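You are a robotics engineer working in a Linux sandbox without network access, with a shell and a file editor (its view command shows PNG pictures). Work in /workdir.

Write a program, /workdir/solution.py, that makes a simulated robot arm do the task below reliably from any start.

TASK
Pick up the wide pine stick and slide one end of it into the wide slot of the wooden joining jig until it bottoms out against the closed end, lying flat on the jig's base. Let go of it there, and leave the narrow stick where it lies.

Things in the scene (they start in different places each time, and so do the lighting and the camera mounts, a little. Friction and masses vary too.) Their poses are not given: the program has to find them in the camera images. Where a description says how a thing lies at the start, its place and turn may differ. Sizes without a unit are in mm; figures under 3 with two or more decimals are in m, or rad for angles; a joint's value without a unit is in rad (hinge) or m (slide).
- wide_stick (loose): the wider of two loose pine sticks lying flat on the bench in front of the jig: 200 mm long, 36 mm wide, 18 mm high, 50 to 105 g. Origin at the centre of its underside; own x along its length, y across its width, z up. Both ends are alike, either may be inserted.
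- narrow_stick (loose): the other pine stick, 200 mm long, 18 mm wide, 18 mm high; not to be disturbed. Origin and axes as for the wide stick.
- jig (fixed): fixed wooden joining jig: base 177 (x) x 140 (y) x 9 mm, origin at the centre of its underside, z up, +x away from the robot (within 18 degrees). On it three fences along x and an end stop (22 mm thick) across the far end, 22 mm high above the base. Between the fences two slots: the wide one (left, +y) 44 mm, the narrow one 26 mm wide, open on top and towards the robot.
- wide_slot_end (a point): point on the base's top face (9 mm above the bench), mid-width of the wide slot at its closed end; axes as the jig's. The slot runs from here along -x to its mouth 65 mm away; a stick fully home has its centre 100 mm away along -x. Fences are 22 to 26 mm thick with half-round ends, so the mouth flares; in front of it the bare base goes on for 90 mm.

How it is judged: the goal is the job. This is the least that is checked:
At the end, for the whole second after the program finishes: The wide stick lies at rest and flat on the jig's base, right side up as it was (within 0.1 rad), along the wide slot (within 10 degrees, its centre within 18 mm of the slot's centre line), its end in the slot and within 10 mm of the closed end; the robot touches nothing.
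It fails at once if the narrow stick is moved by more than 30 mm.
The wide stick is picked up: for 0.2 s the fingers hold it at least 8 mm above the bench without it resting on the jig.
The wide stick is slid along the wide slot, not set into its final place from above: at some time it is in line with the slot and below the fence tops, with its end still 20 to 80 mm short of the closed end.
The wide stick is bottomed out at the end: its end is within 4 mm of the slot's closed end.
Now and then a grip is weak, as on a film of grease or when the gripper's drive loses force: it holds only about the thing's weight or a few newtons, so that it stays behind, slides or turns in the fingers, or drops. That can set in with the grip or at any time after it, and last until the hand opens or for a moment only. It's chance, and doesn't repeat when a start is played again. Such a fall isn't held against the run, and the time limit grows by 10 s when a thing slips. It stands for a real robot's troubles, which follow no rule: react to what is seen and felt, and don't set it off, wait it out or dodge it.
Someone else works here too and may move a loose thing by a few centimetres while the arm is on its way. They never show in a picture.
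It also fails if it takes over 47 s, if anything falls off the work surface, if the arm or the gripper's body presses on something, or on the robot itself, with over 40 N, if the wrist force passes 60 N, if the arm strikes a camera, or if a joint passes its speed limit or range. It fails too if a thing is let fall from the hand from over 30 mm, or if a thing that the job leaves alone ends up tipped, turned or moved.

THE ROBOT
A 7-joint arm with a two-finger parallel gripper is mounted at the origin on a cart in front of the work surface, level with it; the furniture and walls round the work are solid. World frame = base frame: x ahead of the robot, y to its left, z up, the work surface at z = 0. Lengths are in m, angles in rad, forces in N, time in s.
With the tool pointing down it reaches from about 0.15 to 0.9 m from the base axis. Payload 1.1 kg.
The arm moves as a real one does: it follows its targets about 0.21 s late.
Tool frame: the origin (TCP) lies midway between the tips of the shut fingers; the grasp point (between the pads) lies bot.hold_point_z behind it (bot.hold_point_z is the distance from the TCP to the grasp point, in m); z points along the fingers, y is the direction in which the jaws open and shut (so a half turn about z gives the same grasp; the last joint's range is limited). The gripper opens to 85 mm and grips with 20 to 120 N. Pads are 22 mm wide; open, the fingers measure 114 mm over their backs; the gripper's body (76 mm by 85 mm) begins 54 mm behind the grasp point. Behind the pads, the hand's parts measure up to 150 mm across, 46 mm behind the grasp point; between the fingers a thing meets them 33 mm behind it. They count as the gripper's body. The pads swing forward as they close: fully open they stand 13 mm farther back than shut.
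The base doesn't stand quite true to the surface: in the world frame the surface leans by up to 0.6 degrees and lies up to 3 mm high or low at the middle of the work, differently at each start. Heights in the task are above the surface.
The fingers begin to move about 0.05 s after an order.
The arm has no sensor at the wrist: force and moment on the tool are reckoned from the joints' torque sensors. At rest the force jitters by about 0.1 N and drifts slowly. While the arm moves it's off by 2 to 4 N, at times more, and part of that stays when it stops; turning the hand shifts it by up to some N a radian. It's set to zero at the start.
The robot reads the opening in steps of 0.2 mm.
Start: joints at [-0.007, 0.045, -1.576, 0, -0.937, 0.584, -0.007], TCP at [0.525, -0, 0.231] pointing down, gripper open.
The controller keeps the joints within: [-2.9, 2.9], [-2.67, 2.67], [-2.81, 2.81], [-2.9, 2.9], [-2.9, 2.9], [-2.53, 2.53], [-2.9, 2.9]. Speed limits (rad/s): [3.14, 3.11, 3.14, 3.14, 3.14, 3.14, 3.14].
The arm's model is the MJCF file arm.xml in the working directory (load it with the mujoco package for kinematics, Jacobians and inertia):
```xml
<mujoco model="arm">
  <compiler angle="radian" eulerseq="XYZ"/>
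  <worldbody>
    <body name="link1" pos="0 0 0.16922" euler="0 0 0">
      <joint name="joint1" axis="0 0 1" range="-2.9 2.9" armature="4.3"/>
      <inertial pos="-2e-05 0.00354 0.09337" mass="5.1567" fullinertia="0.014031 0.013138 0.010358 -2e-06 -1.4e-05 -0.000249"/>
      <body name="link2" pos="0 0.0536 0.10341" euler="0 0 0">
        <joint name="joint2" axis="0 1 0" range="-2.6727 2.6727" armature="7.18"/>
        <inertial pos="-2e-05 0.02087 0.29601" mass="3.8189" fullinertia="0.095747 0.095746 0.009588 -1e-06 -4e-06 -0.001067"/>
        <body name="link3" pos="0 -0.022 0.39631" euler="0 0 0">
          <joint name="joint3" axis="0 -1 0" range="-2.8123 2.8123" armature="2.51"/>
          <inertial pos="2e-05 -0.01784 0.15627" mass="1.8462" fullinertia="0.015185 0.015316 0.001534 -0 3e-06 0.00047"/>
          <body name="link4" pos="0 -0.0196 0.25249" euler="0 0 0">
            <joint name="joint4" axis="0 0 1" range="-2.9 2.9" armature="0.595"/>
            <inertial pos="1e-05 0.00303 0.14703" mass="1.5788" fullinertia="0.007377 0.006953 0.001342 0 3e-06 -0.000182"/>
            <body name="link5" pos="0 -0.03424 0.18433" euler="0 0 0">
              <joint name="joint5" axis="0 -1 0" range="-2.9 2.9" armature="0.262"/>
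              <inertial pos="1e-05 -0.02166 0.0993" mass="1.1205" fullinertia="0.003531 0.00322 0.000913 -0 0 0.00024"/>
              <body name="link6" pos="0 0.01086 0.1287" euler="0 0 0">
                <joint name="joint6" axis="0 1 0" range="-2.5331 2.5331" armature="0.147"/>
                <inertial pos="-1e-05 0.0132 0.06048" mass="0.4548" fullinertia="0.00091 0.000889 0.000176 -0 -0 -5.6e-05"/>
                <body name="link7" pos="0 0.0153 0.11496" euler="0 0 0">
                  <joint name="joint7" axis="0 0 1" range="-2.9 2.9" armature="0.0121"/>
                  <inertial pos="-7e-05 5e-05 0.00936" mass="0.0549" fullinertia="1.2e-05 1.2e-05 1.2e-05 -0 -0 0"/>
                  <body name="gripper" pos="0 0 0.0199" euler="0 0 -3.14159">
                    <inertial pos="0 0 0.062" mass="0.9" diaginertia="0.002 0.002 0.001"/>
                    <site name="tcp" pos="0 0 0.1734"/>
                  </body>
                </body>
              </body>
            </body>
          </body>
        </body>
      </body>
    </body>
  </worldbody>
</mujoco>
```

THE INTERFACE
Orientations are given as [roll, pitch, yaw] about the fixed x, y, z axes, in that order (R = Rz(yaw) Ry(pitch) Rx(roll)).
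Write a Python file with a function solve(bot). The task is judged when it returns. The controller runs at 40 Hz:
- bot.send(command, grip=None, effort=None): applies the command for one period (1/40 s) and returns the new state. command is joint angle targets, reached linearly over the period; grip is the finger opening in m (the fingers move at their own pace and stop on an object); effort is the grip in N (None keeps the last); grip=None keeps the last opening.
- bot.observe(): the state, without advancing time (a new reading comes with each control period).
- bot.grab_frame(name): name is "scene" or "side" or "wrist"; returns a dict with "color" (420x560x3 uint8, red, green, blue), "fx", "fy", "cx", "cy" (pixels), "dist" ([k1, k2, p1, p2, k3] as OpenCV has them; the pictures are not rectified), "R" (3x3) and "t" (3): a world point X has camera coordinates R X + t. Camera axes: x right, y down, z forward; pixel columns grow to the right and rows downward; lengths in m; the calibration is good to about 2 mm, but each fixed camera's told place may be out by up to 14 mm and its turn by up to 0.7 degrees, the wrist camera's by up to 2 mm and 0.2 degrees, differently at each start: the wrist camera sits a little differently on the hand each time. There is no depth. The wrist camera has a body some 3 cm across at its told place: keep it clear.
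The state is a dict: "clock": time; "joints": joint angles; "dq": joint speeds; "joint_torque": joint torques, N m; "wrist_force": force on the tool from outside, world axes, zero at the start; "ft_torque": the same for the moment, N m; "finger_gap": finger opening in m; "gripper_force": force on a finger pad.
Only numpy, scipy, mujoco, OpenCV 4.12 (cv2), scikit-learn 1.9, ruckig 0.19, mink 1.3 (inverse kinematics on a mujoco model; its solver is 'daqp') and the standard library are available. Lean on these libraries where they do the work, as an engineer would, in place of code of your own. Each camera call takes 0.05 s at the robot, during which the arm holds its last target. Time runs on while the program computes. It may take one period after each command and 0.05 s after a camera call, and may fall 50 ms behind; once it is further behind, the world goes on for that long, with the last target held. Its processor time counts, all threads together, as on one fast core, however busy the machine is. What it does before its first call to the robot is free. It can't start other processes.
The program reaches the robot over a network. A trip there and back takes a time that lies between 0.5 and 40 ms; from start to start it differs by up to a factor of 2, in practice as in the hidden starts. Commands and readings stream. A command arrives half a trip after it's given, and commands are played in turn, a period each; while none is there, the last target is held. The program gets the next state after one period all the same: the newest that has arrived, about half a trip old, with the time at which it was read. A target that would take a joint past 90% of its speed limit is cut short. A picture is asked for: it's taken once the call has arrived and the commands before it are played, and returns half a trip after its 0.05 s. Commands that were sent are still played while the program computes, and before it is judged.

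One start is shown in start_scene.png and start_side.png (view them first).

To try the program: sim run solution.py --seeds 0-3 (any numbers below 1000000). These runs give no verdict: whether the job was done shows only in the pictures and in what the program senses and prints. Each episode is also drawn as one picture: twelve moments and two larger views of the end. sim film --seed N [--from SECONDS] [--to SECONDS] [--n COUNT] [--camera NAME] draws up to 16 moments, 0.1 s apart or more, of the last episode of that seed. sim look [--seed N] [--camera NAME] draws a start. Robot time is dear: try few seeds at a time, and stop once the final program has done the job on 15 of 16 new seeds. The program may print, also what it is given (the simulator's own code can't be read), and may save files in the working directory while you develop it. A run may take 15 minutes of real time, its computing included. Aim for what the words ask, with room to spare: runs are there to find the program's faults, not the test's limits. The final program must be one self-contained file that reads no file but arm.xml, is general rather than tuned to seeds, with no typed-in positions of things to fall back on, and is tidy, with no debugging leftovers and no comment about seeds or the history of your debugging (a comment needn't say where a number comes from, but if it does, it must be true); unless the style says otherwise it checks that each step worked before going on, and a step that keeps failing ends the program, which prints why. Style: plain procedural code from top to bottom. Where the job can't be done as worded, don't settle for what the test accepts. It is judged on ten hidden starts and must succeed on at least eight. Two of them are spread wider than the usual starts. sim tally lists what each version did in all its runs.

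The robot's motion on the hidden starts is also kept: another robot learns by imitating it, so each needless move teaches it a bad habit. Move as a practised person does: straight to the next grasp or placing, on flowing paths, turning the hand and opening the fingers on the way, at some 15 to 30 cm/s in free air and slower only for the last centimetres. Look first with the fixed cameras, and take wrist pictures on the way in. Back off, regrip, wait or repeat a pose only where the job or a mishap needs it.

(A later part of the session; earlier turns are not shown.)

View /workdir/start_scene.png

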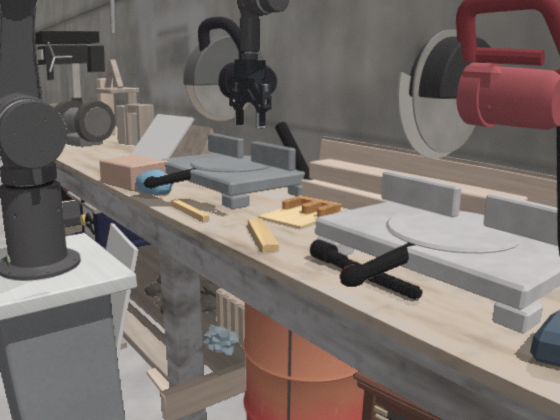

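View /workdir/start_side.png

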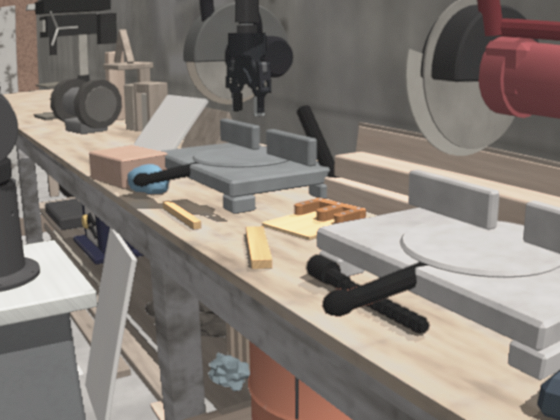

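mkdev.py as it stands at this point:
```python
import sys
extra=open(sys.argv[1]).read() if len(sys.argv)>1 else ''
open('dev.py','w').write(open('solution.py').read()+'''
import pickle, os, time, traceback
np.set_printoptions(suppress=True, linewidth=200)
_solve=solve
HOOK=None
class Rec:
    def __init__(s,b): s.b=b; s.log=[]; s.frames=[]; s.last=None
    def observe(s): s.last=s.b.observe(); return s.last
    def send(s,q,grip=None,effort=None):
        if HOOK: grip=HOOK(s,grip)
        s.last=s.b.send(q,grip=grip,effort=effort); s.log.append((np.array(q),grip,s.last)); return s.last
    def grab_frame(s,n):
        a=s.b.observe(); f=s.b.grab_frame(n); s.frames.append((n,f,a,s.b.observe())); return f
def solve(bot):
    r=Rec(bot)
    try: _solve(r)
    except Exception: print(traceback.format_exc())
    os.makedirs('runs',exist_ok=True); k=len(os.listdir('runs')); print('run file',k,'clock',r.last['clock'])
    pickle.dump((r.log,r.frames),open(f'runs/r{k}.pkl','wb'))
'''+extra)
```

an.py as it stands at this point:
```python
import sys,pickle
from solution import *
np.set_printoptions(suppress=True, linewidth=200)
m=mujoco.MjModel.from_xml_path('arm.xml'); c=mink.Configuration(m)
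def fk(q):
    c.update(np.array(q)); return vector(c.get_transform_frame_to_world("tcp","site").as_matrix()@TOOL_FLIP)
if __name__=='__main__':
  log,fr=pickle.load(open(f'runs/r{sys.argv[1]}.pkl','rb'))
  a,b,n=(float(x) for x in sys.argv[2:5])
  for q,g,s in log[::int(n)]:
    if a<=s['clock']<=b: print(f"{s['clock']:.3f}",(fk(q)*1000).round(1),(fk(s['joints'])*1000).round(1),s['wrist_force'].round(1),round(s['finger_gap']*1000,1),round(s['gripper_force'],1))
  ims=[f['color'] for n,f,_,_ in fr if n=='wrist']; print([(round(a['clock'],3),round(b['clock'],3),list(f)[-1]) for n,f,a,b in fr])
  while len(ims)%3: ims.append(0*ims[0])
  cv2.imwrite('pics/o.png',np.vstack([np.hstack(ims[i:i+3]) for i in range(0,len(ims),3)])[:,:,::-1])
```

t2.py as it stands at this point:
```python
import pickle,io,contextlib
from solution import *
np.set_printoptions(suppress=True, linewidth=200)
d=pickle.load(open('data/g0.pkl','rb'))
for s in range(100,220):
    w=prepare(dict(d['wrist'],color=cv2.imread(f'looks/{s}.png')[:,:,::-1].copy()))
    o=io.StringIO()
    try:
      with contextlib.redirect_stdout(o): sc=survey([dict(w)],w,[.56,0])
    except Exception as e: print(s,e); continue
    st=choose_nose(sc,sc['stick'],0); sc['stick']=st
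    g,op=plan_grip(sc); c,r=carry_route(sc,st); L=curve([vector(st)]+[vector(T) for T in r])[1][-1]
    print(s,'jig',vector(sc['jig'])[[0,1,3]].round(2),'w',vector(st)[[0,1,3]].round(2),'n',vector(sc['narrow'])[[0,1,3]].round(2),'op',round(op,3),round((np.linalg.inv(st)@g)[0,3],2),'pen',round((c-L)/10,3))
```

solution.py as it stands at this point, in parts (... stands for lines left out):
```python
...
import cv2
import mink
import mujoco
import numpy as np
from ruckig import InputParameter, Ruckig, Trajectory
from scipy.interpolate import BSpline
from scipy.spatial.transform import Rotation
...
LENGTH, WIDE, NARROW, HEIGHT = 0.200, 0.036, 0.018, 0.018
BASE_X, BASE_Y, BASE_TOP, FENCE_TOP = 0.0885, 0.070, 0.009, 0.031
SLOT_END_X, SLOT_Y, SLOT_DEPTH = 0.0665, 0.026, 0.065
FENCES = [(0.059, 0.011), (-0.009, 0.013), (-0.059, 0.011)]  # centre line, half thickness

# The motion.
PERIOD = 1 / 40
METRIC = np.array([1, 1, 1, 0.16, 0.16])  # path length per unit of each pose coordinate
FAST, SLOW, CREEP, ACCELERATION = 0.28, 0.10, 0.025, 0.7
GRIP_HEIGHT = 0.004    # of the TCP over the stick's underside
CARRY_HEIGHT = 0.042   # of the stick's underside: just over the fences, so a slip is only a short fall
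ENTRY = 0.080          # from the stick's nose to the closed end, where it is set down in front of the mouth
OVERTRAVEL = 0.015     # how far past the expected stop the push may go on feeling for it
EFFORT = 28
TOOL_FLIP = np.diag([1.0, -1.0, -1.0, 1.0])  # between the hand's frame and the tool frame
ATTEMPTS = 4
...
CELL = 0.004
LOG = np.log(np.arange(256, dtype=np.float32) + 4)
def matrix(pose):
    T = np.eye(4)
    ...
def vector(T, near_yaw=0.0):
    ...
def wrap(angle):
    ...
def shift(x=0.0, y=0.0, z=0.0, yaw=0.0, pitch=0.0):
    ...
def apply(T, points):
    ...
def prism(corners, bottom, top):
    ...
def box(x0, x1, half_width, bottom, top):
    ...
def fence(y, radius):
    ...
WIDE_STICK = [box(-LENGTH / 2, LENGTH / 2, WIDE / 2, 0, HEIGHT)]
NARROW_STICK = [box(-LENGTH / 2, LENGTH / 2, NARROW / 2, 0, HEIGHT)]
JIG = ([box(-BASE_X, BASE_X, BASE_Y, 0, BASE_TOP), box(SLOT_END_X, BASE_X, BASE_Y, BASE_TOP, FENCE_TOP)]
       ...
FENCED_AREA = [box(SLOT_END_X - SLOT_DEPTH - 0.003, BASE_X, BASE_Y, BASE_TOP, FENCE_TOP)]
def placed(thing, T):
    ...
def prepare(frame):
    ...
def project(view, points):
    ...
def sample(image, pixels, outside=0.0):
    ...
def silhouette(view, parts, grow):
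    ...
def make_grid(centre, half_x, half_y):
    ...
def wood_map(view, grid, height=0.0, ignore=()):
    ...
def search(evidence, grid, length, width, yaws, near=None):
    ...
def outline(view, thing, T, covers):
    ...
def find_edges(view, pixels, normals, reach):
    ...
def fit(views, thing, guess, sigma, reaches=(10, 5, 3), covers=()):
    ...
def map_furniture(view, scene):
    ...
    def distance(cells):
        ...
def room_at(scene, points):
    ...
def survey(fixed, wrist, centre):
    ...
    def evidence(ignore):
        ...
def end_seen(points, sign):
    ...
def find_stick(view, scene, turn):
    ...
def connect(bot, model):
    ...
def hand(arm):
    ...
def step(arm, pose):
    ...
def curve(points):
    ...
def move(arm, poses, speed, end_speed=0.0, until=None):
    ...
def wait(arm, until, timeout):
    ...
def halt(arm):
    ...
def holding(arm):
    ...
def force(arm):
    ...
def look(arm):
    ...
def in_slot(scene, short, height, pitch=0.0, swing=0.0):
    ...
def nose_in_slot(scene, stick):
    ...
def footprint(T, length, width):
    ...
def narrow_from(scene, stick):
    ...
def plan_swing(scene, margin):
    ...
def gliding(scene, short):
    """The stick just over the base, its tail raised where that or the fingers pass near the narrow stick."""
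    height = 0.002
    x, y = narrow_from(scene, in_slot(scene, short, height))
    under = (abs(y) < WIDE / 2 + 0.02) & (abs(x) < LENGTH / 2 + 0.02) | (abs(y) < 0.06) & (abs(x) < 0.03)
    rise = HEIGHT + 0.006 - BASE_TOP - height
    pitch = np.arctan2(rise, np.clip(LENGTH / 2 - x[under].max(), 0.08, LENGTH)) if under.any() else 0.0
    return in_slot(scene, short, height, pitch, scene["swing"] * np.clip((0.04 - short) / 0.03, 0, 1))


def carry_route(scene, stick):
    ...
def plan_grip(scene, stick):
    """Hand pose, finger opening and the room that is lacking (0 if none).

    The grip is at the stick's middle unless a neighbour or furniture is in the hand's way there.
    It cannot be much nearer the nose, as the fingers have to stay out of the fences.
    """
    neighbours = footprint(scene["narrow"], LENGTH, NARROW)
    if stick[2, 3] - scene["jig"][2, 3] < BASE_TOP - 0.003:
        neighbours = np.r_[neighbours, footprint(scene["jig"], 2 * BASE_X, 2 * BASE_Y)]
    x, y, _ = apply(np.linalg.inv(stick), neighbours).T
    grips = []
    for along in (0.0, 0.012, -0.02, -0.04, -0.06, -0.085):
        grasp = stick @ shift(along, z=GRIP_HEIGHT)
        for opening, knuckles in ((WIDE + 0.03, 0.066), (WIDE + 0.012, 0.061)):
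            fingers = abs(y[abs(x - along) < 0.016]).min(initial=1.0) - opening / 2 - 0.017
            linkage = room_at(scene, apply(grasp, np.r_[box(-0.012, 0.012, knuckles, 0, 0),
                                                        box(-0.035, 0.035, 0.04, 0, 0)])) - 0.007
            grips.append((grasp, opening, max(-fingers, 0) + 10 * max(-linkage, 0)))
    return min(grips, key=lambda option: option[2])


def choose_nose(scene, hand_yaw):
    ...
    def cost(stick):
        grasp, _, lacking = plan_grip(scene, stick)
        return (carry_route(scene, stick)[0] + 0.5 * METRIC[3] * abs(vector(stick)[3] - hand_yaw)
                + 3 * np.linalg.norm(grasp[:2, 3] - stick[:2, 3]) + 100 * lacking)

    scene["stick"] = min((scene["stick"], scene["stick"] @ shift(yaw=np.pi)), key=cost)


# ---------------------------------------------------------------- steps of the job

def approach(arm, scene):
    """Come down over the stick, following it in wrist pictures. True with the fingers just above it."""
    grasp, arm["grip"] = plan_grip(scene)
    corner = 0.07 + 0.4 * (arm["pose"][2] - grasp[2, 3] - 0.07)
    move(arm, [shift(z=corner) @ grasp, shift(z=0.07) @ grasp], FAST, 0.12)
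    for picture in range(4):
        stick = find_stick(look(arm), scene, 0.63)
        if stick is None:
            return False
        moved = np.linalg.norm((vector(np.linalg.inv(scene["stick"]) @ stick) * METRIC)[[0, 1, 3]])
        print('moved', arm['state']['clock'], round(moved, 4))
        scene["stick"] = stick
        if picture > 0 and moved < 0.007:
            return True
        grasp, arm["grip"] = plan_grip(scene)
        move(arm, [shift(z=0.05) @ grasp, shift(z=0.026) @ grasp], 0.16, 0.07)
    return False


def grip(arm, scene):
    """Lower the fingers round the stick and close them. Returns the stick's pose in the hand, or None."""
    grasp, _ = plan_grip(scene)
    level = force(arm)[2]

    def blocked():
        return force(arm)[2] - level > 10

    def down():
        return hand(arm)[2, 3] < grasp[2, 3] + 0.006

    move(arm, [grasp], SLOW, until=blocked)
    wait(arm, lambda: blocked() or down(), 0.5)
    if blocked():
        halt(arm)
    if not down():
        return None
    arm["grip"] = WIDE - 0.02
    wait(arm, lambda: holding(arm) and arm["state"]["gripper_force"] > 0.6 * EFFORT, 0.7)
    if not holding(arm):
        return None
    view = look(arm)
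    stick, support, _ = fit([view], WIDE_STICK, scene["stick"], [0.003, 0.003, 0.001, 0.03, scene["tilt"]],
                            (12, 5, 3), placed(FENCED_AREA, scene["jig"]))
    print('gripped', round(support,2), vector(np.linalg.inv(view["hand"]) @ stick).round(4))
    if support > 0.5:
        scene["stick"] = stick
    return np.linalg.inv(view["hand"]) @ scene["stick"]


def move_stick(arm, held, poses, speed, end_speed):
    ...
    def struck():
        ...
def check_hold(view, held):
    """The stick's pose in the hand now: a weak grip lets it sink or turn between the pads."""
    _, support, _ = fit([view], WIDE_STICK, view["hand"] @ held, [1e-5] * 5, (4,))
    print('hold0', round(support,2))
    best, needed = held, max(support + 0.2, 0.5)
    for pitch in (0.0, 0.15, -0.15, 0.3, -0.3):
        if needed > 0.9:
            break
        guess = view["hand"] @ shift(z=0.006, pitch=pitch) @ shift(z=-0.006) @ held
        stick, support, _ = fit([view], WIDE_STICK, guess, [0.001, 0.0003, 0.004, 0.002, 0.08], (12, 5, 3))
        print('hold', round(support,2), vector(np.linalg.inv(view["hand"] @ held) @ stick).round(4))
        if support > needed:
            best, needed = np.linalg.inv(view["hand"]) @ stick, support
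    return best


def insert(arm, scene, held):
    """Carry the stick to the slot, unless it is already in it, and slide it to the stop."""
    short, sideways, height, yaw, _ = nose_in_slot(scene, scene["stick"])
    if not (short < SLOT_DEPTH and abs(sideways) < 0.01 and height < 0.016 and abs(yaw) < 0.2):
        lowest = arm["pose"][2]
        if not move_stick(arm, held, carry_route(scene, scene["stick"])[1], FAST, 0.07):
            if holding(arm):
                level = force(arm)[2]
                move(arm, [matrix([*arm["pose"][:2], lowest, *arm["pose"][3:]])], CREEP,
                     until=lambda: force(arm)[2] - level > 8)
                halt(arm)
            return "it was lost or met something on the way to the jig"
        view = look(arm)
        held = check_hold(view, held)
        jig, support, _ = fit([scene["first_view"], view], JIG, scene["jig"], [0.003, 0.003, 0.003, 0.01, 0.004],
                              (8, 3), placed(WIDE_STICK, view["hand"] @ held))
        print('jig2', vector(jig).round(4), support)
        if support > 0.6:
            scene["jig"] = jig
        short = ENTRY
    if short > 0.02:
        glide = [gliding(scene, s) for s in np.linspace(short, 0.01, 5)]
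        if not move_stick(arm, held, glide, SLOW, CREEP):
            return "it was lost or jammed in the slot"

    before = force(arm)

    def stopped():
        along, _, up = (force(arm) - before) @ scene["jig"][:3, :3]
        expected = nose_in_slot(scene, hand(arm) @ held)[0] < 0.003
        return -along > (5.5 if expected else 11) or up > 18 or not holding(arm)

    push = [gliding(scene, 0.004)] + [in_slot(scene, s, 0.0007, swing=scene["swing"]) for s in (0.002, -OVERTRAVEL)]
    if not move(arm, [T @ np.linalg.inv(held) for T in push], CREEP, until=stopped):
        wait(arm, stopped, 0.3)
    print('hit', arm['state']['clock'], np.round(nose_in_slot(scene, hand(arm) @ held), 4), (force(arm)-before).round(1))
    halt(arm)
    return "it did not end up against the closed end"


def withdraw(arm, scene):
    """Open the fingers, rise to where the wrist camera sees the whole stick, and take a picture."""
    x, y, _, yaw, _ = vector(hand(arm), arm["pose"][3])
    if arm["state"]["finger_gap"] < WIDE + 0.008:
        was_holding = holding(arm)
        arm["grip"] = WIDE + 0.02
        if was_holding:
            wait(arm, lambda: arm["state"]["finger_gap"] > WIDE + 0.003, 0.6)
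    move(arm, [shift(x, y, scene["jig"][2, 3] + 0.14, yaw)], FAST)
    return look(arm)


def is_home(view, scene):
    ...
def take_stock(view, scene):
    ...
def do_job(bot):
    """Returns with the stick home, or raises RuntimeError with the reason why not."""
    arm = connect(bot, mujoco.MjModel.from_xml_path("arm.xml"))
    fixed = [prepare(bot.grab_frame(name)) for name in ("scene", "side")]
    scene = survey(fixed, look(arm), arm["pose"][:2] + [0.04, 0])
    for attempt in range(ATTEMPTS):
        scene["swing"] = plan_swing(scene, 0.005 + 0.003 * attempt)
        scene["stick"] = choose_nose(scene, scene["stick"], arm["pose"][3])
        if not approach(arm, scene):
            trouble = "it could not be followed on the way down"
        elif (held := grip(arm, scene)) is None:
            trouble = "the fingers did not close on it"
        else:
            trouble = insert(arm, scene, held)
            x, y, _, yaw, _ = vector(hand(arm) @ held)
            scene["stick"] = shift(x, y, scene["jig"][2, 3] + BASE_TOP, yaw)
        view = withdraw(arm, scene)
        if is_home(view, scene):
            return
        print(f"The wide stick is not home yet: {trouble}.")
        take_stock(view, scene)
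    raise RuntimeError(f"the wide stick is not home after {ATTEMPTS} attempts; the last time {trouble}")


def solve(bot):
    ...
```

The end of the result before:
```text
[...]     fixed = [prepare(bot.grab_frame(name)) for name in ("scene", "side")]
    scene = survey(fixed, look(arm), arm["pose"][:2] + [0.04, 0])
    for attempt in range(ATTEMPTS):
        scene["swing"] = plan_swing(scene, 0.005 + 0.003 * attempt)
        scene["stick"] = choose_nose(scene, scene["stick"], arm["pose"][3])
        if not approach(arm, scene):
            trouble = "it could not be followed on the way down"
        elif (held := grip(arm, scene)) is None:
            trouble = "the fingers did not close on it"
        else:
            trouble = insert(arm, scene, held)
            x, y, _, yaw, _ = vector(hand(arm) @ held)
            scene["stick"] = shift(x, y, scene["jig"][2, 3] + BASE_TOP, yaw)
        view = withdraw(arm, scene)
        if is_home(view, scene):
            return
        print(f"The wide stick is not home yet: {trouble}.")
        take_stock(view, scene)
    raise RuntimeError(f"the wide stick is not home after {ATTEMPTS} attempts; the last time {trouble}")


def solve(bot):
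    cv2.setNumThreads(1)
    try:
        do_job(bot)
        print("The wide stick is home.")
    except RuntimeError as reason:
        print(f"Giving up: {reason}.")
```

```bash
cd /workdir; python - <<'E'
s=open('solution.py').read()
def rep(a,b):
    global s
    assert s.count(a)==1,a
    s=s.replace(a,b)
def between(a,b,new):
    global s
    i=s.index(a); j=s.index(b,i) if b else len(s)
    s=s[:i]+new+s[j:]
rep('"""Hand pose, finger opening and the room that is lacking (0 if none).','"""Where along the stick to grip, the finger opening, and how cramped the hand is there (0: not at all).')
rep("grips.append((grasp, opening,","grips.append((along, opening,")
rep("        grasp, _, lacking = plan_grip(scene, stick)\n","        along, _, cramped = plan_grip(scene, stick)\n")
rep("+ 3 * np.linalg.norm(grasp[:2, 3] - stick[:2, 3]) + 100 * lacking)","+ 3 * abs(along) + 100 * cramped)")
between("def approach","    level = force(arm)[2]\n\n    def blocked",'''def over_stick(scene, height):
    return shift(z=height) @ scene["stick"] @ shift(scene["along"], z=GRIP_HEIGHT)


def hover(arm, scene):
    """Choose the grip and swoop to above it, turning the hand and setting the fingers on the way."""
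    choose_nose(scene, arm["pose"][3])
    scene["along"], arm["grip"], _ = plan_grip(scene, scene["stick"])
    above = max(arm["pose"][2] - over_stick(scene, 0.07)[2, 3], 0.05)
    move(arm, [over_stick(scene, 0.07 + 0.4 * above), over_stick(scene, 0.07)], FAST, 0.12)


def approach(arm, scene):
    """Come down over the stick, following it in wrist pictures. True with the fingers just above it."""
    hover(arm, scene)
    low = False
    for _ in range(5):
        view = look(arm)
        stick = find_stick(view, scene, 0.63)
        if stick is None:
            return False
        moved = np.linalg.norm((vector(np.linalg.inv(scene["stick"]) @ stick) * METRIC)[[0, 1, 3]])
        scene["stick"] = stick
        if low and moved < 0.007:
            return True
        map_furniture(view, scene)
        scene["along"], arm["grip"], scene["cramped"] = plan_grip(scene, stick)
        print('moved', arm['state']['clock'], round(moved, 4), scene["along"], arm["grip"], scene["cramped"])
        low = scene["cramped"] < 0.04
        if low:
            move(arm, [over_stick(scene, 0.055), over_stick(scene, 0.026)], 0.16, 0.07)
        elif plan_grip(scene, stick @ shift(yaw=np.pi))[2] < 0.04:
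            hover(arm, scene)
        else:
            raise RuntimeError("the wide stick lies too close to the furniture for the hand to reach it")
    return False


def grip(arm, scene):
    """Lower the fingers round the stick and close them. Returns the stick's pose in the hand, or None."""
    grasp = over_stick(scene, 0.0)
''')
rep("move(arm, [grasp], SLOW, until=blocked)",'move(arm, [grasp], CREEP if scene["cramped"] else SLOW, until=blocked)')
rep("""    x, y, _, yaw, _ = vector(hand(arm), arm["pose"][3])
    if arm["state"]["finger_gap"] < WIDE + 0.008:
        was_holding = holding(arm)
        arm["grip"] = WIDE + 0.02
        if was_holding:
            wait(arm, lambda: arm["state"]["finger_gap"] > WIDE + 0.003, 0.6)
    move(arm, [shift(x, y, scene["jig"][2, 3] + 0.14, yaw)], FAST)
""","""    arm["grip"] = max(arm["grip"], WIDE + 0.016)
    if holding(arm):
        wait(arm, lambda: arm["state"]["finger_gap"] > WIDE + 0.003, 0.6)
    x, y, _, yaw, _ = vector(scene["stick"])
    height = scene["jig"][2, 3] + 0.14
    clear = matrix([*arm["pose"][:2], 0.3 * arm["pose"][2] + 0.7 * height, *arm["pose"][3:]])
    move(arm, [clear, shift(x, y, height, yaw)], FAST)
""")
rep("(abs(y) < 0.06) & (abs(x) < 0.03)",'(abs(y) < 0.06) & (abs(x - scene["along"]) < 0.03)')
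rep("    under = (abs(y) < WIDE / 2 + 0.02) & (abs(x) < LENGTH / 2 + 0.02) | ","    under = (abs(y) < WIDE / 2 + 0.02) & (abs(x) < LENGTH / 2 + 0.02)\n    under |= ")
rep("""        scene["stick"] = choose_nose(scene, scene["stick"], arm["pose"][3])
""","")
rep("""            best, needed = np.linalg.inv(view["hand"]) @ stick, support
    return best
""","""            best, needed = np.linalg.inv(view["hand"]) @ stick, support
    return best if abs(apply(best, WIDE_STICK[0]) - apply(held, WIDE_STICK[0])).max() > 0.004 else held
""")
open('solution.py','w').write(s)
E
cat > t2.py <<'E'
import pickle,io,contextlib
from solution import *
np.set_printoptions(suppress=True, linewidth=200)
d=pickle.load(open('data/g0.pkl','rb'))
for s in range(100,220):
    w=prepare(dict(d['wrist'],color=cv2.imread(f'looks/{s}.png')[:,:,::-1].copy()))
    with contextlib.redirect_stdout(io.StringIO()): sc=survey([dict(w)],w,[.56,0])
    choose_nose(sc,0); st=sc['stick']; g=plan_grip(sc,st); c,r=carry_route(sc,st); L=curve([vector(st)]+[vector(T) for T in r])[1][-1]
    if g[0] or g[1]<.06 or c-L>.1: print(s,'w',vector(st)[[0,1,3]].round(3),np.round(g,3),'pen',round((c-L)/10,3))
E
python t2.py; python mkdev.py; sim run dev.py --seeds 188,172,194,219,104 2>&1 | grep -v "^    \(wide\|jig\|narrow\) "
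```

```text
104 w [ 0.48   0.175 -1.421] [0.    0.048 0.   ] pen 0.0
120 w [0.468 0.2   0.902] [0.    0.066 0.   ] pen 0.026
127 w [0.523 0.074 2.138] [-0.02   0.048  0.   ] pen 0.0
130 w [ 0.468  0.241 -2.187] [0.    0.066 0.   ] pen 0.018
132 w [ 0.51   0.07  -0.936] [-0.04   0.066  0.   ] pen 0.0
140 w [ 0.485  0.204 -1.373] [0.    0.048 0.   ] pen 0.0
151 w [ 0.544  0.056 -0.389] [-0.04   0.066  0.   ] pen 0.0
152 w [ 0.506  0.095 -1.137] [0.012 0.048 0.   ] pen 0.0
162 w [ 0.493  0.128 -1.054] [-0.02   0.066  0.   ] pen 0.0
163 w [0.511 0.01  0.644] [0.    0.066 0.   ] pen 0.012
172 w [0.497 0.231 1.466] [-0.085  0.048  0.022] pen 0.033
185 w [ 0.532  0.07  -0.249] [-0.02   0.066  0.   ] pen 0.0
188 w [0.501 0.198 1.291] [-0.06   0.048  0.   ] pen 0.038
190 w [ 0.497  0.095 -0.744] [0.    0.048 0.   ] pen -0.0
seed 188: ran (9.96 s, 0.45 s of it while the program computed)
  peaks (forces smoothed over 0.04 s; joint_speed as a share of its limit): {'wrist_N': 13.46, 'joint_speed': 0.51}
  printed:
    room 0.0 0.011410764987838912
    find [ 0.5047  0.1964  0.0006  1.2914 -0.    ] 0.71 1.0 82
    moved 2.0333 0.0038 -0.085 0.066 0
    find [0.5048 0.197  0.0017 1.2908 0.    ] 0.59 1.0 71
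    gripped 1.0 [ 0.0852 -0.0002 -0.0044  0.0051  0.0008]
    hold0 0.69
    hold 0.91 [ 0.0004  0.0003  0.0007  0.0009 -0.0171]
    jig2 [ 0.6225 -0.0634  0.0028  0.0724  0.0018] 0.9695121951219512
    hit 7.375 [ 0.0012  0.001  -0.0008  0.0007  0.0174] [-6.2  1.3  3.5]
    home [ 0.0008  0.0007 -0.      0.0043  0.    ] 1.0 True
    The wide stick is home.
    run file 19 clock 8.575
seed 172: ran (3.63 s, 0.49 s of it while the program computed)
  peaks (forces smoothed over 0.04 s; joint_speed as a share of its limit): {'wrist_N': 0.63, 'joint_speed': 0.33}; upsets: ['wide_stick was moved 19 mm at 1.6 s']
  printed:
    room 0.0 0.024899157031675417
    find [ 0.4978  0.2319 -0.0015  1.4648 -0.0003] 0.5 0.03 2
    find [ 0.5142  0.2403 -0.003   1.4655 -0.0004] 0.5 1.0 62
    moved 2.1667 0.02 0.0 0.066 0.07
    Giving up: the wide stick lies too close to the furniture for the hand to reach it.
    run file 18 clock 2.1667
seed 194: ran (12.53 s, 0.47 s of it while the program computed)
  peaks (forces smoothed over 0.04 s; joint_speed as a share of its limit): {'wrist_N': 20.8, 'joint_speed': 0.21}; upsets: ['wide_stick was moved 21 mm at 1.5 s']
  printed:
    room 0.0 0.12558832543274448
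    find [ 0.5329 -0.2161  0.0011 -0.0987  0.0004] 0.92 0.08 10
    find [ 0.5311 -0.2353  0.0015 -0.097   0.002 ] 0.92 1.0 125
    moved 1.925 0.0203 -0.085 0.066 0
    find [ 0.5303 -0.2346  0.0007 -0.0957  0.0018] 0.61 1.0 73
    gripped 1.0 [ 0.0851  0.0005 -0.0046 -0.0063  0.0012]
    home [ 0.      0.0001  0.      0.0001 -0.    ] 0.0 False
    The wide stick is not home yet: it was lost or met something on the way to the jig.
    find [ 0.5296 -0.2311  0.0018 -0.0981  0.0059] 0.85 1.0 110
    room 0.0 0.12455920704175046
    find [ 0.5284 -0.2308  0.0001 -0.0975  0.0031] 0.76 1.0 91
    moved 5.9167 0.0012 -0.06 0.066 0
    find [ 0.5285 -0.2309  0.0002 -0.0973  0.0004] 0.67 1.0 81
    gripped 1.0 [ 0.0596  0.0006 -0.0042 -0.0059 -0.0005]
    hold0 1.0
    jig2 [ 0.6335 -0.0752  0.0029  0.2713 -0.0007] 0.949685534591195
    hit 9.9833 [ 0.0015  0.0001  0.0009 -0.0004  0.0014] [-5.5 -1.8  3. ]
    home [ 0.0001  0.0011 -0.      0.0017 -0.    ] 1.0 True
    The wide stick is home.
    run file 22 clock 11.1333
seed 219: ran (8.92 s, 0.42 s of it while the program computed)
  peaks (forces smoothed over 0.04 s; joint_speed as a share of its limit): {'wrist_N': 15.8, 'joint_speed': 0.15}; upsets: ['wide_stick was moved 19 mm at 1.3 s']
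  printed:
    room 0.0 0.08633604679849287
    find [ 0.5497 -0.1997 -0.0017 -0.3841 -0.0002] 0.93 0.08 9
    find [ 0.5568 -0.1823 -0.0016 -0.385   0.0007] 0.93 1.0 118
    moved 1.9417 0.019 0.0 0.066 0
    find [ 0.5571 -0.1825 -0.003  -0.385   0.0012] 0.87 1.0 100
    gripped 1.0 [-0.0005 -0.0009 -0.005  -0.0002  0.0018]
    hold0 1.0
    jig2 [ 0.6608  0.0049 -0.0024  0.297  -0.0002] 1.0
    hit 6.425 [ 0.0001  0.0005 -0.0007 -0.0004  0.0074] [-6.  -1.5  0.3]
    home [ 0.0004  0.0012 -0.     -0.0006 -0.    ] 1.0 True
    The wide stick is home.
    run file 20 clock 7.525
seed 104: ran (9.5 s, 0.56 s of it while the program computed)
  peaks (forces smoothed over 0.04 s; joint_speed as a share of its limit): {'wrist_N': 15.26, 'joint_speed': 0.51}
  printed:
    room 0.0 0.02429736732529389
    find [ 0.4833  0.1759  0.0014 -1.4226  0.0014] 0.96 1.0 118
    moved 2.2083 0.0029 0.0 0.048 0
    find [ 0.4836  0.1758  0.0003 -1.4227  0.0017] 0.88 0.94 103
    find [ 0.4855  0.1631  0.0002 -1.4227  0.0017] 0.88 0.95 98
    find [ 0.4855  0.1631  0.0002 -1.4228  0.0018] 0.88 0.95 98
    find [ 0.4855  0.1631  0.0002 -1.4227  0.0017] 0.88 0.95 98
    gripped 1.0 [ 0.0001  0.     -0.0052  0.0011  0.0005]
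    hold0 0.98
    jig2 [ 0.6002 -0.0613 -0.0006 -0.2234 -0.0008] 1.0
    hit 7.0417 [ 0.0001 -0.0004  0.0012 -0.0003  0.0022] [-10.6  -0.3   3.5]
    home [ 0.0006 -0.0005 -0.     -0.0042 -0.    ] 0.95 True
    The wide stick is home.
    run file 21 clock 8.1167
seed 104 drawn, picture: /workdir/pics/film_36_104.png
seed 172 drawn, picture: /workdir/pics/film_36_172.png
seed 188 drawn, picture: /workdir/pics/film_36_188.png
seed 194 drawn, picture: /workdir/pics/film_36_194.png
seed 219 drawn, picture: /workdir/pics/film_36_219.png
5 run
```

```bash
cd /workdir; python an.py 22 3.0 4.8 2 | cut -c1-140
```

View /workdir/pics/o.png

```text
3.042 [ 445.9 -226.7   11.1  -96.2    1.9] [ 448.6 -227.2   32.4  -97.1   -1.8] [-0.1  1.9  0.7] 66.0 0.0
3.092 [ 445.8 -226.5    7.4  -95.9    1.9] [ 448.6 -227.4   29.   -96.8   -2.7] [1.1 0.7 0.6] 66.0 0.0
3.142 [ 445.7 -226.5    5.4  -95.7    1.8] [ 448.2 -227.3   24.7  -96.5   -2.2] [-0.3 -1.1  1. ] 66.0 0.0
3.192 [ 445.7 -226.4    4.9  -95.7    1.8] [ 447.5 -227.    19.9  -96.3   -1. ] [-0.7 -0.3  2.2] 66.0 0.0
3.242 [ 445.7 -226.4    4.9  -95.7    1.8] [ 446.7 -226.7   15.3  -96.1    0.6] [-1.6  0.4 -0.7] 66.0 0.0
3.292 [ 445.7 -226.4    4.9  -95.7    1.8] [ 446.  -226.3   11.4  -95.9    2.1] [-2.2 -1.1  1.1] 66.0 0.0
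3.342 [ 445.7 -226.4    4.9  -95.7    1.8] [ 445.5 -226.1    8.7  -95.8    3.1] [-1.5 -0.5 -0.4] 66.0 0.0
3.392 [ 445.7 -226.4    4.9  -95.7    1.8] [ 445.4 -226.1    7.   -95.7    3.3] [-2.5 -0.5  1.2] 66.0 0.0
3.442 [ 445.7 -226.4    4.9  -95.7    1.8] [ 445.5 -226.2    6.1  -95.7    2.9] [-1.8  0.4  0.5] 61.3 0.0
3.492 [ 445.7 -226.4    4.9  -95.7    1.8] [ 445.7 -226.3    5.7  -95.7    2.3] [-1.7  0.6  0.6] 54.2 0.0
3.542 [ 445.7 -226.4    4.9  -95.7    1.8] [ 445.8 -226.4    5.6  -95.6    1.8] [-2.   0.8 -0.2] 46.6 0.0
3.592 [ 445.7 -226.4    4.9  -95.7    1.8] [ 445.9 -226.5    5.5  -95.6    1.4] [-1.8  0.7  0.1] 39.0 0.0
3.717 [ 445.7 -226.4    4.9  -95.7    1.8] [ 446.3 -226.7    5.6  -95.6    0.5] [-4.7  2.7 12.4] 35.2 29.9
3.767 [ 445.7 -226.4    5.4  -95.7    1.8] [ 446.3 -226.7    5.6  -95.6    0.5] [-4.7  2.8 12.5] 35.2 29.9
3.817 [ 445.7 -226.4    7.4  -95.6    1.7] [ 446.3 -226.8    5.4  -95.6    0.4] [-2.8  1.1  0.2] 35.2 28.7
3.867 [ 445.7 -226.3   11.2  -95.2    1.4] [ 446.2 -226.7    5.4  -95.6    0.5] [-3.7  1.4 -0.6] 35.7 10.5
3.917 [ 445.7 -225.9   16.7  -93.7    1. ] [ 446.2 -226.7    5.4  -95.6    0.5] [-3.6  1.5 -0.1] 35.9 5.2
3.967 [ 445.7 -224.7   23.9  -90.     0.5] [ 446.2 -226.7    5.4  -95.6    0.5] [-3.5  1.3 -0.5] 35.9 4.5
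4.017 [ 445.4 -222.    32.4  -81.5   -0.1] [ 446.2 -226.7    5.7  -95.3    0.3] [-3.3  1.3 -1.6] 35.9 4.3
4.067 [ 444.8 -216.4   41.1  -64.    -0.7] [ 444.9 -226.     7.6  -94.7    2.9] [-1.7  0.4 -1.3] 35.9 4.0
4.117 [ 443.5 -206.7   47.2  -34.2   -1.1] [ 442.8 -225.    11.3  -93.3    6.7] [-1.7 -1.6 -3.5] 35.9 3.3
4.167 [ 441.9 -194.6   48.8    3.1   -1.2] [ 441.6 -223.7   17.2  -89.4    8.1] [-1.7 -2.1 -3.3] 35.9 1.3
4.217 [ 440.3 -182.    48.8   41.6   -1.2] [ 441.8 -221.3   24.8  -79.8    6.2] [-3.2 -0.7 -3.9] 29.2 0.0
4.267 [ 438.7 -170.1   52.6   78.1   -1.2] [ 443.1 -217.1   33.1  -63.     1.8] [-2.7 -1.7 -1. ] 21.2 0.0
4.317 [ 438.3 -166.6   65.7   89.1   -1.2] [ 445.4 -211.    40.6  -39.7   -5. ] [-1.7 -0.8 -0.3] 18.3 0.0
4.367 [ 438.7 -169.7   79.4   79.6   -1.2] [ 446.  -202.4   45.7  -11.4   -8.5] [ 0.1 -2.5 -1.6] 25.2 0.0
4.417 [ 441.5 -175.    91.9   63.5   -1.2] [ 444.3 -192.3   50.    17.4   -6.8] [-0.6  0.1 -2.6] 32.6 0.0
4.467 [ 448.5 -181.4  102.    45.    -1.1] [ 441.9 -183.8   55.9   40.1   -3.3] [-2.8  0.8 -3.3] 40.1 0.0
4.517 [ 457.5 -187.9  110.2   26.1   -0.9] [ 440.2 -178.7   63.8   53.1   -1.1] [ 0.   0.9 -3.2] 47.5 0.0
4.567 [ 467.7 -194.5  117.1    7.4   -0.8] [ 439.3 -176.9   72.6   56.7    1.9] [-2.7  0.7 -3. ] 51.7 0.0
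4.617 [ 478.4 -200.9  123.   -11.    -0.7] [ 442.  -178.    82.6   54.3    2.3] [-3.5 -0.1 -0.7] 52.0 0.0
4.667 [ 488.9 -207.1  128.   -28.4   -0.5] [ 448.  -181.1   93.    46.    -0.4] [-2.9  2.2 -1.3] 52.0 0.0
4.717 [ 498.5 -212.4  132.1  -43.5   -0.4] [ 456.  -185.8  103.4   33.7   -4.4] [-1.6  1.3 -2.1] 52.0 0.0
4.767 [ 506.8 -217.   135.3  -56.3   -0.3] [ 465.  -191.3  112.4   19.1   -7.1] [-1.2  0.  -2.3] 52.0 0.0
[(0.0, 0.067, 't'), (0.067, 0.142, 't'), (0.142, 0.225, 't'), (1.925, 2.008, 't'), (2.733, 2.817, 't'), (3.617, 3.692, 't'), (5.067, 5.15, '
```

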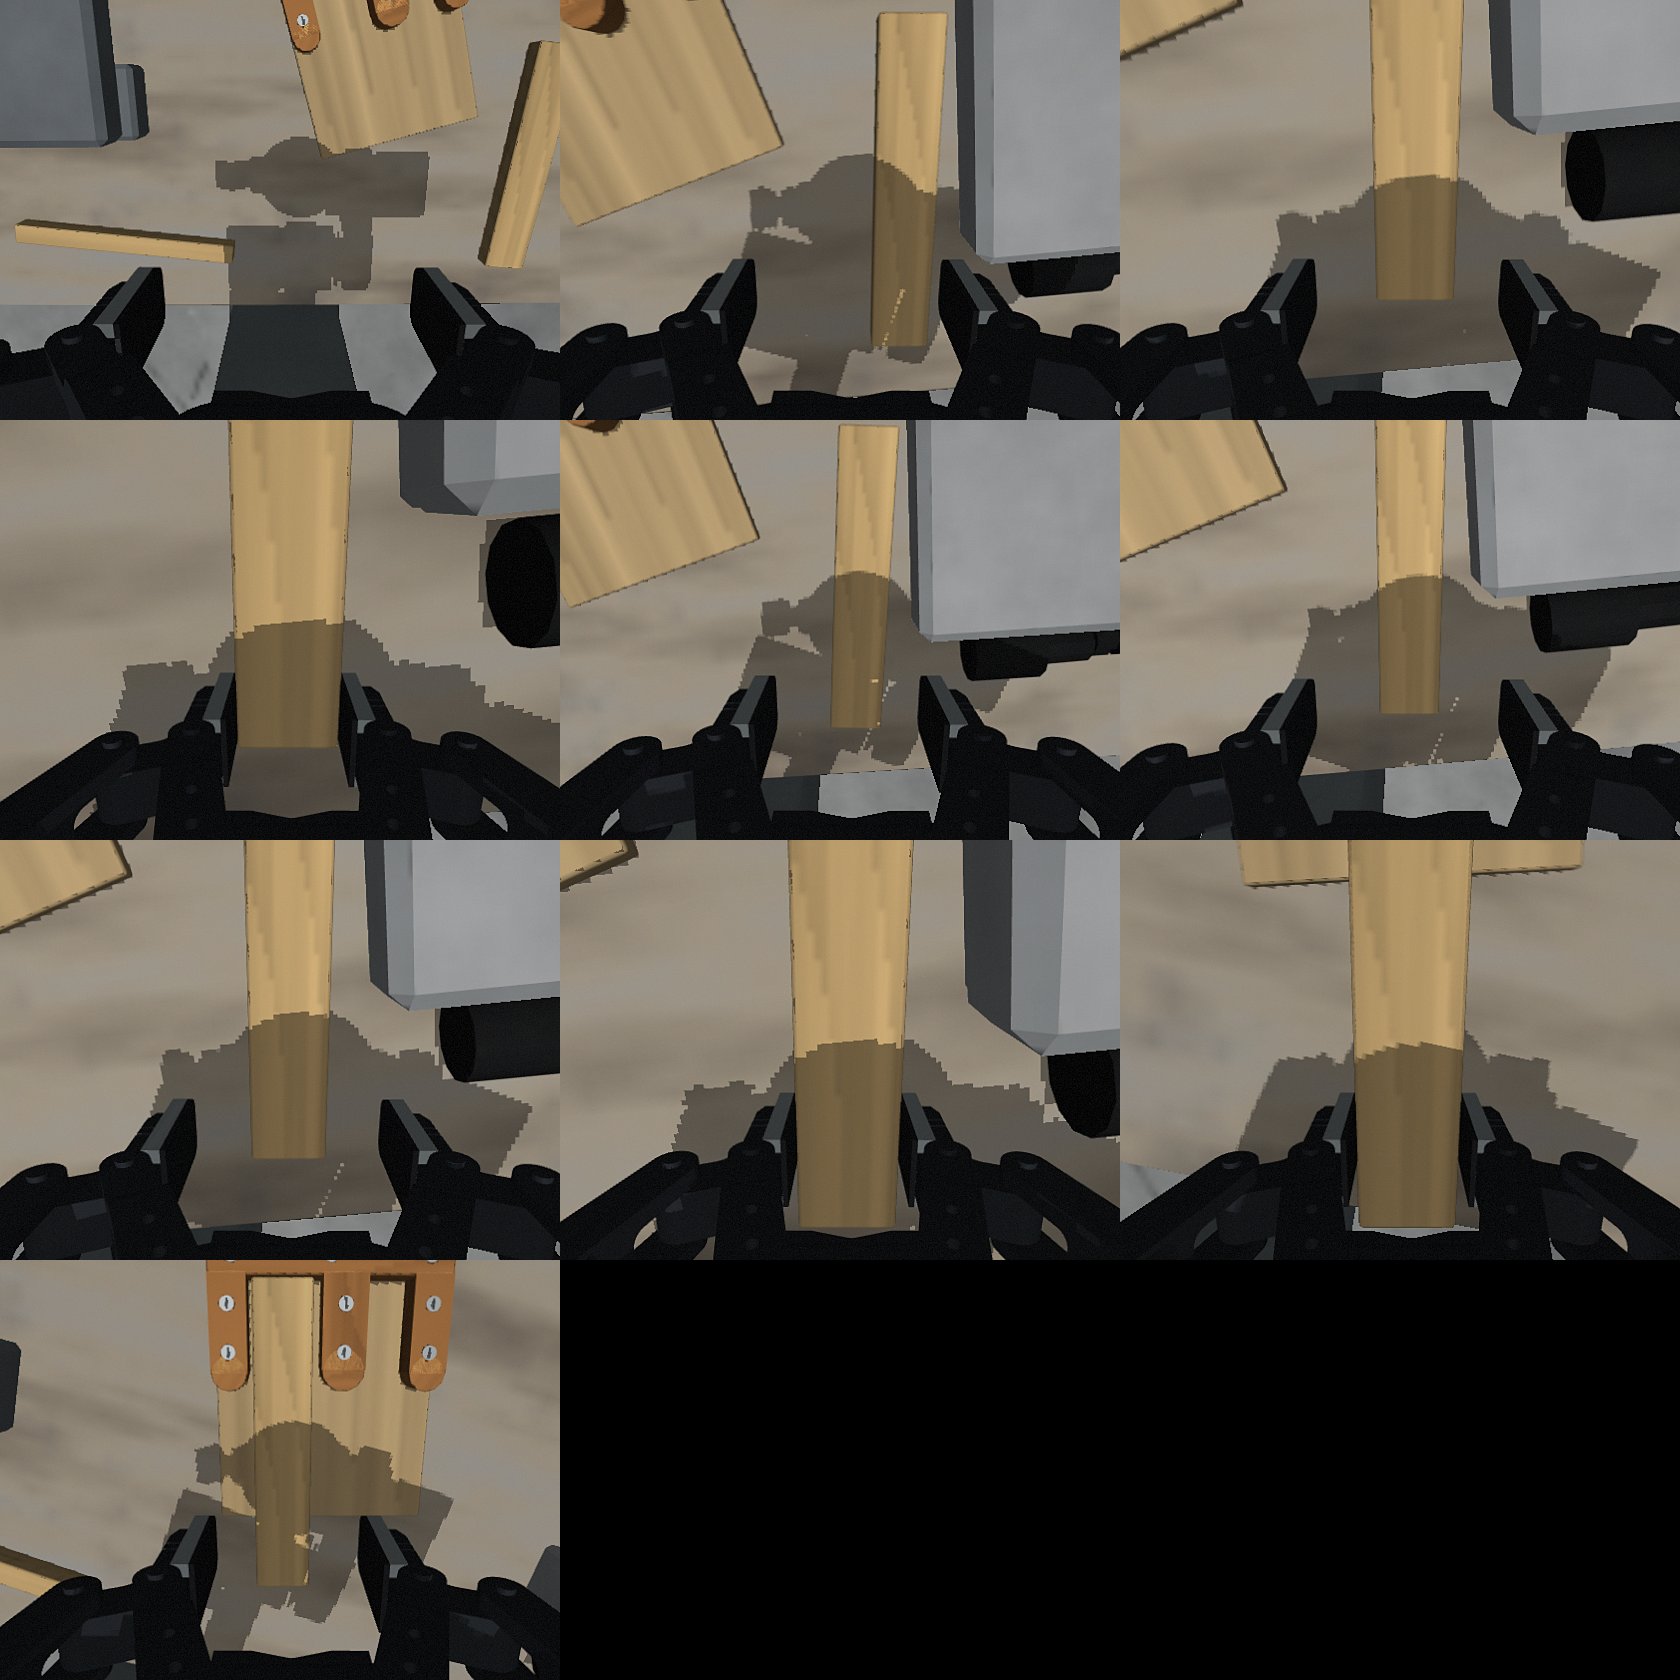

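```bash
cd /workdir; python - <<'E'
s=open('solution.py').read()
def rep(a,b):
    global s
    assert s.count(a)==1,a
    s=s.replace(a,b)
rep("""over_stick(scene, 0.07)[2, 3], 0.05)
    move(arm, [over_stick(scene, 0.07 + 0.4 * above), over_stick(scene, 0.07)], FAST, 0.12)""","""over_stick(scene, HOVER)[2, 3], 0.03)
    move(arm, [over_stick(scene, HOVER + 0.4 * above), over_stick(scene, HOVER)], FAST, 0.12)""")
rep("""            move(arm, [over_stick(scene, 0.055), over_stick(scene, 0.026)], 0.16, 0.07)
""","""            aside = np.linalg.norm(over_stick(scene, 0)[:2, 3] - arm["pose"][:2])
            move(arm, [over_stick(scene, 0.055 + 0.3 * aside), over_stick(scene, 0.026)], 0.18, 0.07)
""")
rep("GRIP_HEIGHT =","HOVER = 0.088          # over the grip: clear of low furniture, with both ends of the stick in the wrist picture\nGRIP_HEIGHT =")
open('solution.py','w').write(s)
E
inj(){ cat > hook.py <<E
def HOOK(r,grip):
    w=[f for f in r.frames if f[0]=='wrist']
    if len(w)>=$1 and $2<=r.last['clock']-w[$1-1][3]['clock']<$2+$3: return 0.046
    return grip
E
python mkdev.py hook.py; sim run dev.py --seeds $4 2>&1 | grep -v "^    \(wide\|jig\|narrow\|room\) "; }
echo MID; inj 4 1.2 0.3 105,117; echo ENTRY; inj 5 0.0 0.3 110,5; echo GLIDE; inj 5 0.7 0.25 7,8
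```

```text
MID
seed 105: ran (12.63 s, 0.64 s of it while the program computed)
  peaks (forces smoothed over 0.04 s; joint_speed as a share of its limit): {'wrist_N': 13.85, 'joint_speed': 0.29}; upsets: ['wide_stick was moved 29 mm at 1.4 s']
  printed:
    find [ 0.5089 -0.1122  0.0022 -0.7342  0.0001] 0.93 0.46 58
    find [ 0.5329 -0.085   0.0023 -0.7344  0.0005] 0.93 1.0 118
    moved 1.7583 0.0284 -0.04 0.066 0
    find [ 0.5326 -0.0838  0.0016 -0.7321  0.0006] 0.81 1.0 93
    gripped 1.0 [ 0.0394 -0.0017 -0.0045  0.0133  0.0017]
    hold0 0.98
    jig2 [0.6386 0.0112 0.0035 0.0122 0.0009] 0.95
    home [0.0001 0.0002 0.     0.0032 0.0001] 0.85 False
    The wide stick is not home yet: it was lost or jammed in the slot.
    find [0.5241 0.0354 0.0177 0.0146 0.05  ] 0.64 0.95 112
    find [0.524  0.0354 0.0177 0.0145 0.0501] 0.64 0.95 112
    find [0.524  0.0355 0.0177 0.0147 0.0503] 0.64 0.95 112
    find [0.524  0.0353 0.0176 0.0143 0.0504] 0.64 0.95 112
    find [0.5239 0.0354 0.0164 0.0146 0.0527] 0.57 0.96 113
    moved 6.3417 0.0001 0.0 0.066 0
    find [0.5238 0.0353 0.0145 0.0154 0.0473] 0.56 0.98 91
    gripped 1.0 [-0.0004 -0.0022 -0.0042  0.0076  0.0015]
    hold0 1.0
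    jig2 [0.6391 0.0109 0.0023 0.013  0.0002] 1.0
    hit 10.1333 [ 0.0006 -0.      0.0005 -0.0001  0.0033] [-6.3 -2.2  1. ]
    home [ 0.0003  0.0007 -0.      0.0007 -0.    ] 1.0 True
    The wide stick is home.
    run file 23 clock 11.2333
seed 117: ran (16.36 s, 0.78 s of it while the program computed)
  peaks (forces smoothed over 0.04 s; joint_speed as a share of its limit): {'wrist_N': 13.32, 'joint_speed': 0.4}; upsets: ['wide_stick was moved 29 mm at 1.3 s']
  printed:
    find [ 0.4669 -0.0738 -0.0004 -0.9635  0.0001] 0.93 0.42 53
    find [ 0.4928 -0.0471 -0.0004 -0.9633  0.0007] 0.93 1.0 118
    moved 1.7917 0.0292 0.0 0.066 0
    find [ 0.4931 -0.0472 -0.0018 -0.9634  0.0014] 0.84 1.0 96
    gripped 1.0 [-0.0005 -0.0006 -0.005   0.0004  0.0017]
    hold0 0.8
    jig2 [ 0.6538 -0.0266 -0.0016 -0.078  -0.0003] 1.0
    home [ 0.     -0.0023 -0.     -0.0119 -0.0001] 0.75 False
    The wide stick is not home yet: it was lost or jammed in the slot.
    find [ 0.5348  0.0086  0.0044 -0.09   -0.0509] 0.55 1.0 118
    find [ 0.535   0.0086  0.0048 -0.09   -0.0527] 0.57 1.0 118
    moved 6.15 0.0002 0.0 0.066 0
    find [ 0.5356  0.0086  0.0049 -0.0901 -0.0567] 0.5 0.98 93
    gripped 0.96 [-0.0004 -0.0005 -0.0046 -0.0006 -0.0002]
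    home [ 0.0001 -0.0028 -0.     -0.0095 -0.0001] 0.77 False
    The wide stick is not home yet: it was lost or met something on the way to the jig.
    find [ 0.5345  0.0077  0.0048 -0.087  -0.0507] 0.57 1.0 118
    find [ 0.5345  0.0077  0.0047 -0.087  -0.0528] 0.58 1.0 118
    moved 9.7583 0.0 0.0 0.066 0
    find [ 0.5349  0.0077  0.0048 -0.0875 -0.0556] 0.5 1.0 95
    gripped 0.91 [-0.0004 -0.0005 -0.0046 -0.0004 -0.0004]
    hold0 0.98
    jig2 [ 0.6539 -0.0267 -0.0016 -0.0781 -0.    ] 1.0
    hit 13.8917 [ 0.0002 -0.0009  0.0014 -0.0013  0.0022] [-7.  -2.1  3.8]
    home [ 0.0003 -0.0003 -0.      0.0006 -0.    ] 0.97 True
    The wide stick is home.
    run file 24 clock 14.9667
seed 105 drawn, picture: /workdir/pics/film_38_105.png
seed 117 drawn, picture: /workdir/pics/film_38_117.png
2 run
ENTRY
seed 110: ran (13.26 s, 0.65 s of it while the program computed)
  peaks (forces smoothed over 0.04 s; joint_speed as a share of its limit): {'wrist_N': 14.45, 'joint_speed': 0.57}
  printed:
    find [ 0.4626  0.1118  0.001  -1.6078  0.0011] 0.93 1.0 118
    moved 2.1833 0.002 0.0 0.066 0
    find [ 0.4629  0.1118 -0.0001 -1.6079  0.0016] 0.87 1.0 103
    gripped 1.0 [ 0.0003 -0.0006 -0.0048  0.0008 -0.0002]
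    hold0 0.9
    jig2 [ 0.6054 -0.0322  0.0012  0.0033 -0.0041] 1.0
    home [-0.      0.0002 -0.     -0.0124 -0.0001] 0.77 False
    The wide stick is not home yet: it was lost or jammed in the slot.
    find [ 0.4856 -0.0041  0.0063 -0.0094 -0.0562] 0.57 1.0 105
    find [ 0.4858 -0.0041  0.0062 -0.0097 -0.0599] 0.61 1.0 106
    moved 6.9 0.0002 0.0 0.066 0
    find [ 0.4859 -0.0042  0.0063 -0.0097 -0.0667] 0.56 1.0 101
    gripped 0.96 [-0.0004 -0.0005 -0.0045  0.0006 -0.004 ]
    hold0 1.0
    jig2 [ 0.6054 -0.0322  0.0012  0.0044 -0.0065] 1.0
    hit 10.775 [ 0.0003 -0.0004 -0.0005  0.0008  0.0053] [-6.5 -1.4  0.7]
    home [-0.      0.0005 -0.      0.0032 -0.    ] 1.0 True
    The wide stick is home.
    run file 25 clock 11.875
seed 5: ran (13.32 s, 0.68 s of it while the program computed)
  peaks (forces smoothed over 0.04 s; joint_speed as a share of its limit): {'wrist_N': 14.73, 'joint_speed': 0.47}
  printed:
    find [ 0.4632  0.1509  0.0005 -1.1748  0.0018] 0.94 1.0 118
    moved 2.0083 0.0012 0.0 0.066 0
    find [ 0.4632  0.1509 -0.0012 -1.1752  0.0023] 0.85 1.0 88
    gripped 1.0 [ 0.0003 -0.001  -0.005  -0.001   0.0008]
    hold0 0.77
    jig2 [ 0.6217 -0.0942 -0.0028 -0.1257 -0.0001] 1.0
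    home [0.     0.0017 0.0001 0.0001 0.0001] 0.64 False
    The wide stick is not home yet: it was lost or jammed in the slot.
    find [ 0.5049 -0.0513  0.0119 -0.1325  0.0562] 0.67 0.86 93
    find [ 0.4785 -0.0478  0.0131 -0.1327  0.0611] 0.67 0.92 87
    find [ 0.4787 -0.0478  0.0131 -0.1324  0.0586] 0.67 0.93 88
    find [ 0.4787 -0.0479  0.0131 -0.1331  0.0585] 0.67 0.93 88
    find [ 0.5049 -0.0513  0.012  -0.1328  0.0614] 0.65 0.86 93
    find [ 0.4912 -0.0495  0.0125 -0.1331  0.0614] 0.65 0.84 85
    find [ 0.5049 -0.0513  0.012  -0.1324  0.0606] 0.65 0.85 92
    find [ 0.5049 -0.0512  0.0119 -0.1333  0.0618] 0.65 0.87 94
    moved 6.6417 0.0002 0.0 0.066 0
    find [ 0.5049 -0.0513  0.0122 -0.1335  0.0639] 0.56 0.83 74
    find [ 0.4837 -0.0485  0.0133 -0.1332  0.0681] 0.56 0.83 72
    find [ 0.4998 -0.0507  0.0124 -0.1327  0.0664] 0.56 0.78 74
    find [ 0.5072 -0.0516  0.0121 -0.1334  0.065 ] 0.56 0.83 73
    find [ 0.5149 -0.0528  0.0117 -0.1323  0.0635] 0.56 0.9 79
    gripped 0.89 [-0.0003 -0.0011 -0.0047 -0.0014 -0.0011]
    hold0 0.73
    jig2 [ 0.6217 -0.0941 -0.0028 -0.1253 -0.0007] 1.0
    hit 10.8667 [ 0.0004 -0.0001  0.0012  0.0002  0.0023] [-7.4 -0.4  3.6]
    home [ 0.0005  0.0013  0.      0.0068 -0.    ] 0.83 True
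    The wide stick is home.
    run file 26 clock 11.9417
seed 5 drawn, picture: /workdir/pics/film_40_5.png
seed 110 drawn, picture: /workdir/pics/film_40_110.png
2 run
GLIDE
seed 7: ran (11.99 s, 0.57 s of it while the program computed)
  peaks (forces smoothed over 0.04 s; joint_speed as a share of its limit): {'wrist_N': 12.83, 'joint_speed': 0.34}
  printed:
    find [ 0.5269 -0.1473  0.0003  0.3121  0.0008] 0.91 1.0 118
    moved 1.725 0.0007 0.0 0.066 0
    find [ 0.5273 -0.1473 -0.0004  0.312   0.0007] 0.89 1.0 95
    gripped 1.0 [-0.0005  0.0001 -0.0048  0.0004  0.001 ]
    home [ 0.      0.0001  0.     -0.0002  0.    ] 0.0 False
    The wide stick is not home yet: it was lost or met something on the way to the jig.
    find [ 0.5248 -0.1425  0.0003  0.2977  0.0022] 0.86 1.0 118
    find [ 0.5249 -0.1425  0.0002  0.2977  0.0044] 0.93 1.0 118
    moved 5.1083 0.0001 0.0 0.066 0
    find [ 0.5249 -0.1426 -0.0007  0.2978 -0.001 ] 0.9 1.0 92
    gripped 1.0 [-0.0003  0.0001 -0.0048 -0.0003 -0.0011]
    hold0 1.0
    jig2 [ 0.648   0.0074  0.001  -0.1585 -0.0002] 1.0
    hit 9.5083 [ 0.0004 -0.0001  0.0002  0.0002  0.0046] [-7.   1.   4.3]
    home [ 0.0004  0.0007 -0.      0.0017 -0.    ] 1.0 True
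    The wide stick is home.
    run file 28 clock 10.6083
seed 8: ran (13.23 s, 0.64 s of it while the program computed)
  peaks (forces smoothed over 0.04 s; joint_speed as a share of its limit): {'wrist_N': 14.44, 'joint_speed': 0.45}; upsets: ['wide_stick was moved 16 mm at 1.8 s']
  printed:
    find [ 0.4286  0.1167 -0.0005  1.5294 -0.0013] 0.92 1.0 106
    moved 2.175 0.0168 0.0 0.066 0
    find [ 0.429   0.1167 -0.0012  1.5266 -0.001 ] 0.89 1.0 92
    gripped 1.0 [-0.0001  0.0002 -0.0044 -0.0003  0.0005]
    hold0 0.56
    hold 0.76 [-0.     -0.      0.0003  0.     -0.0031]
    hold 0.75 [-0.0015  0.0001  0.0007 -0.0002  0.0648]
    hold 0.76 [ 0.0016 -0.     -0.      0.0004 -0.0117]
    hold 0.88 [-0.0024  0.0001  0.0028 -0.0009  0.1163]
    hold 0.78 [ 0.0034 -0.     -0.0005  0.0009 -0.0297]
    jig2 [ 0.5677 -0.0079  0.0001  0.1769 -0.0013] 1.0
    home [ 0.      0.0004 -0.      0.0004 -0.    ] 0.72 False
    The wide stick is not home yet: it was lost or jammed in the slot.
    find [0.4949 0.0058 0.0062 0.1773 0.04  ] 0.41 1.0 81
    find [0.4919 0.0056 0.005  0.1786 0.0486] 0.41 0.98 81
    moved 7.775 0.0004 -0.04 0.048 0
    find [0.4946 0.0062 0.0039 0.1786 0.0613] 0.42 1.0 79
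    gripped 0.67 [ 0.0403  0.0002 -0.0043 -0.0008 -0.0071]
    hit 10.7083 [-0.0024 -0.0013 -0.     -0.0021  0.003 ] [-7.  -0.6  2.3]
    home [ 0.0001 -0.0008 -0.     -0.0011 -0.    ] 0.99 True
    The wide stick is home.
    run file 27 clock 11.8333
seed 7 drawn, picture: /workdir/pics/film_42_7.png
seed 8 drawn, picture: /workdir/pics/film_42_8.png
2 run
```

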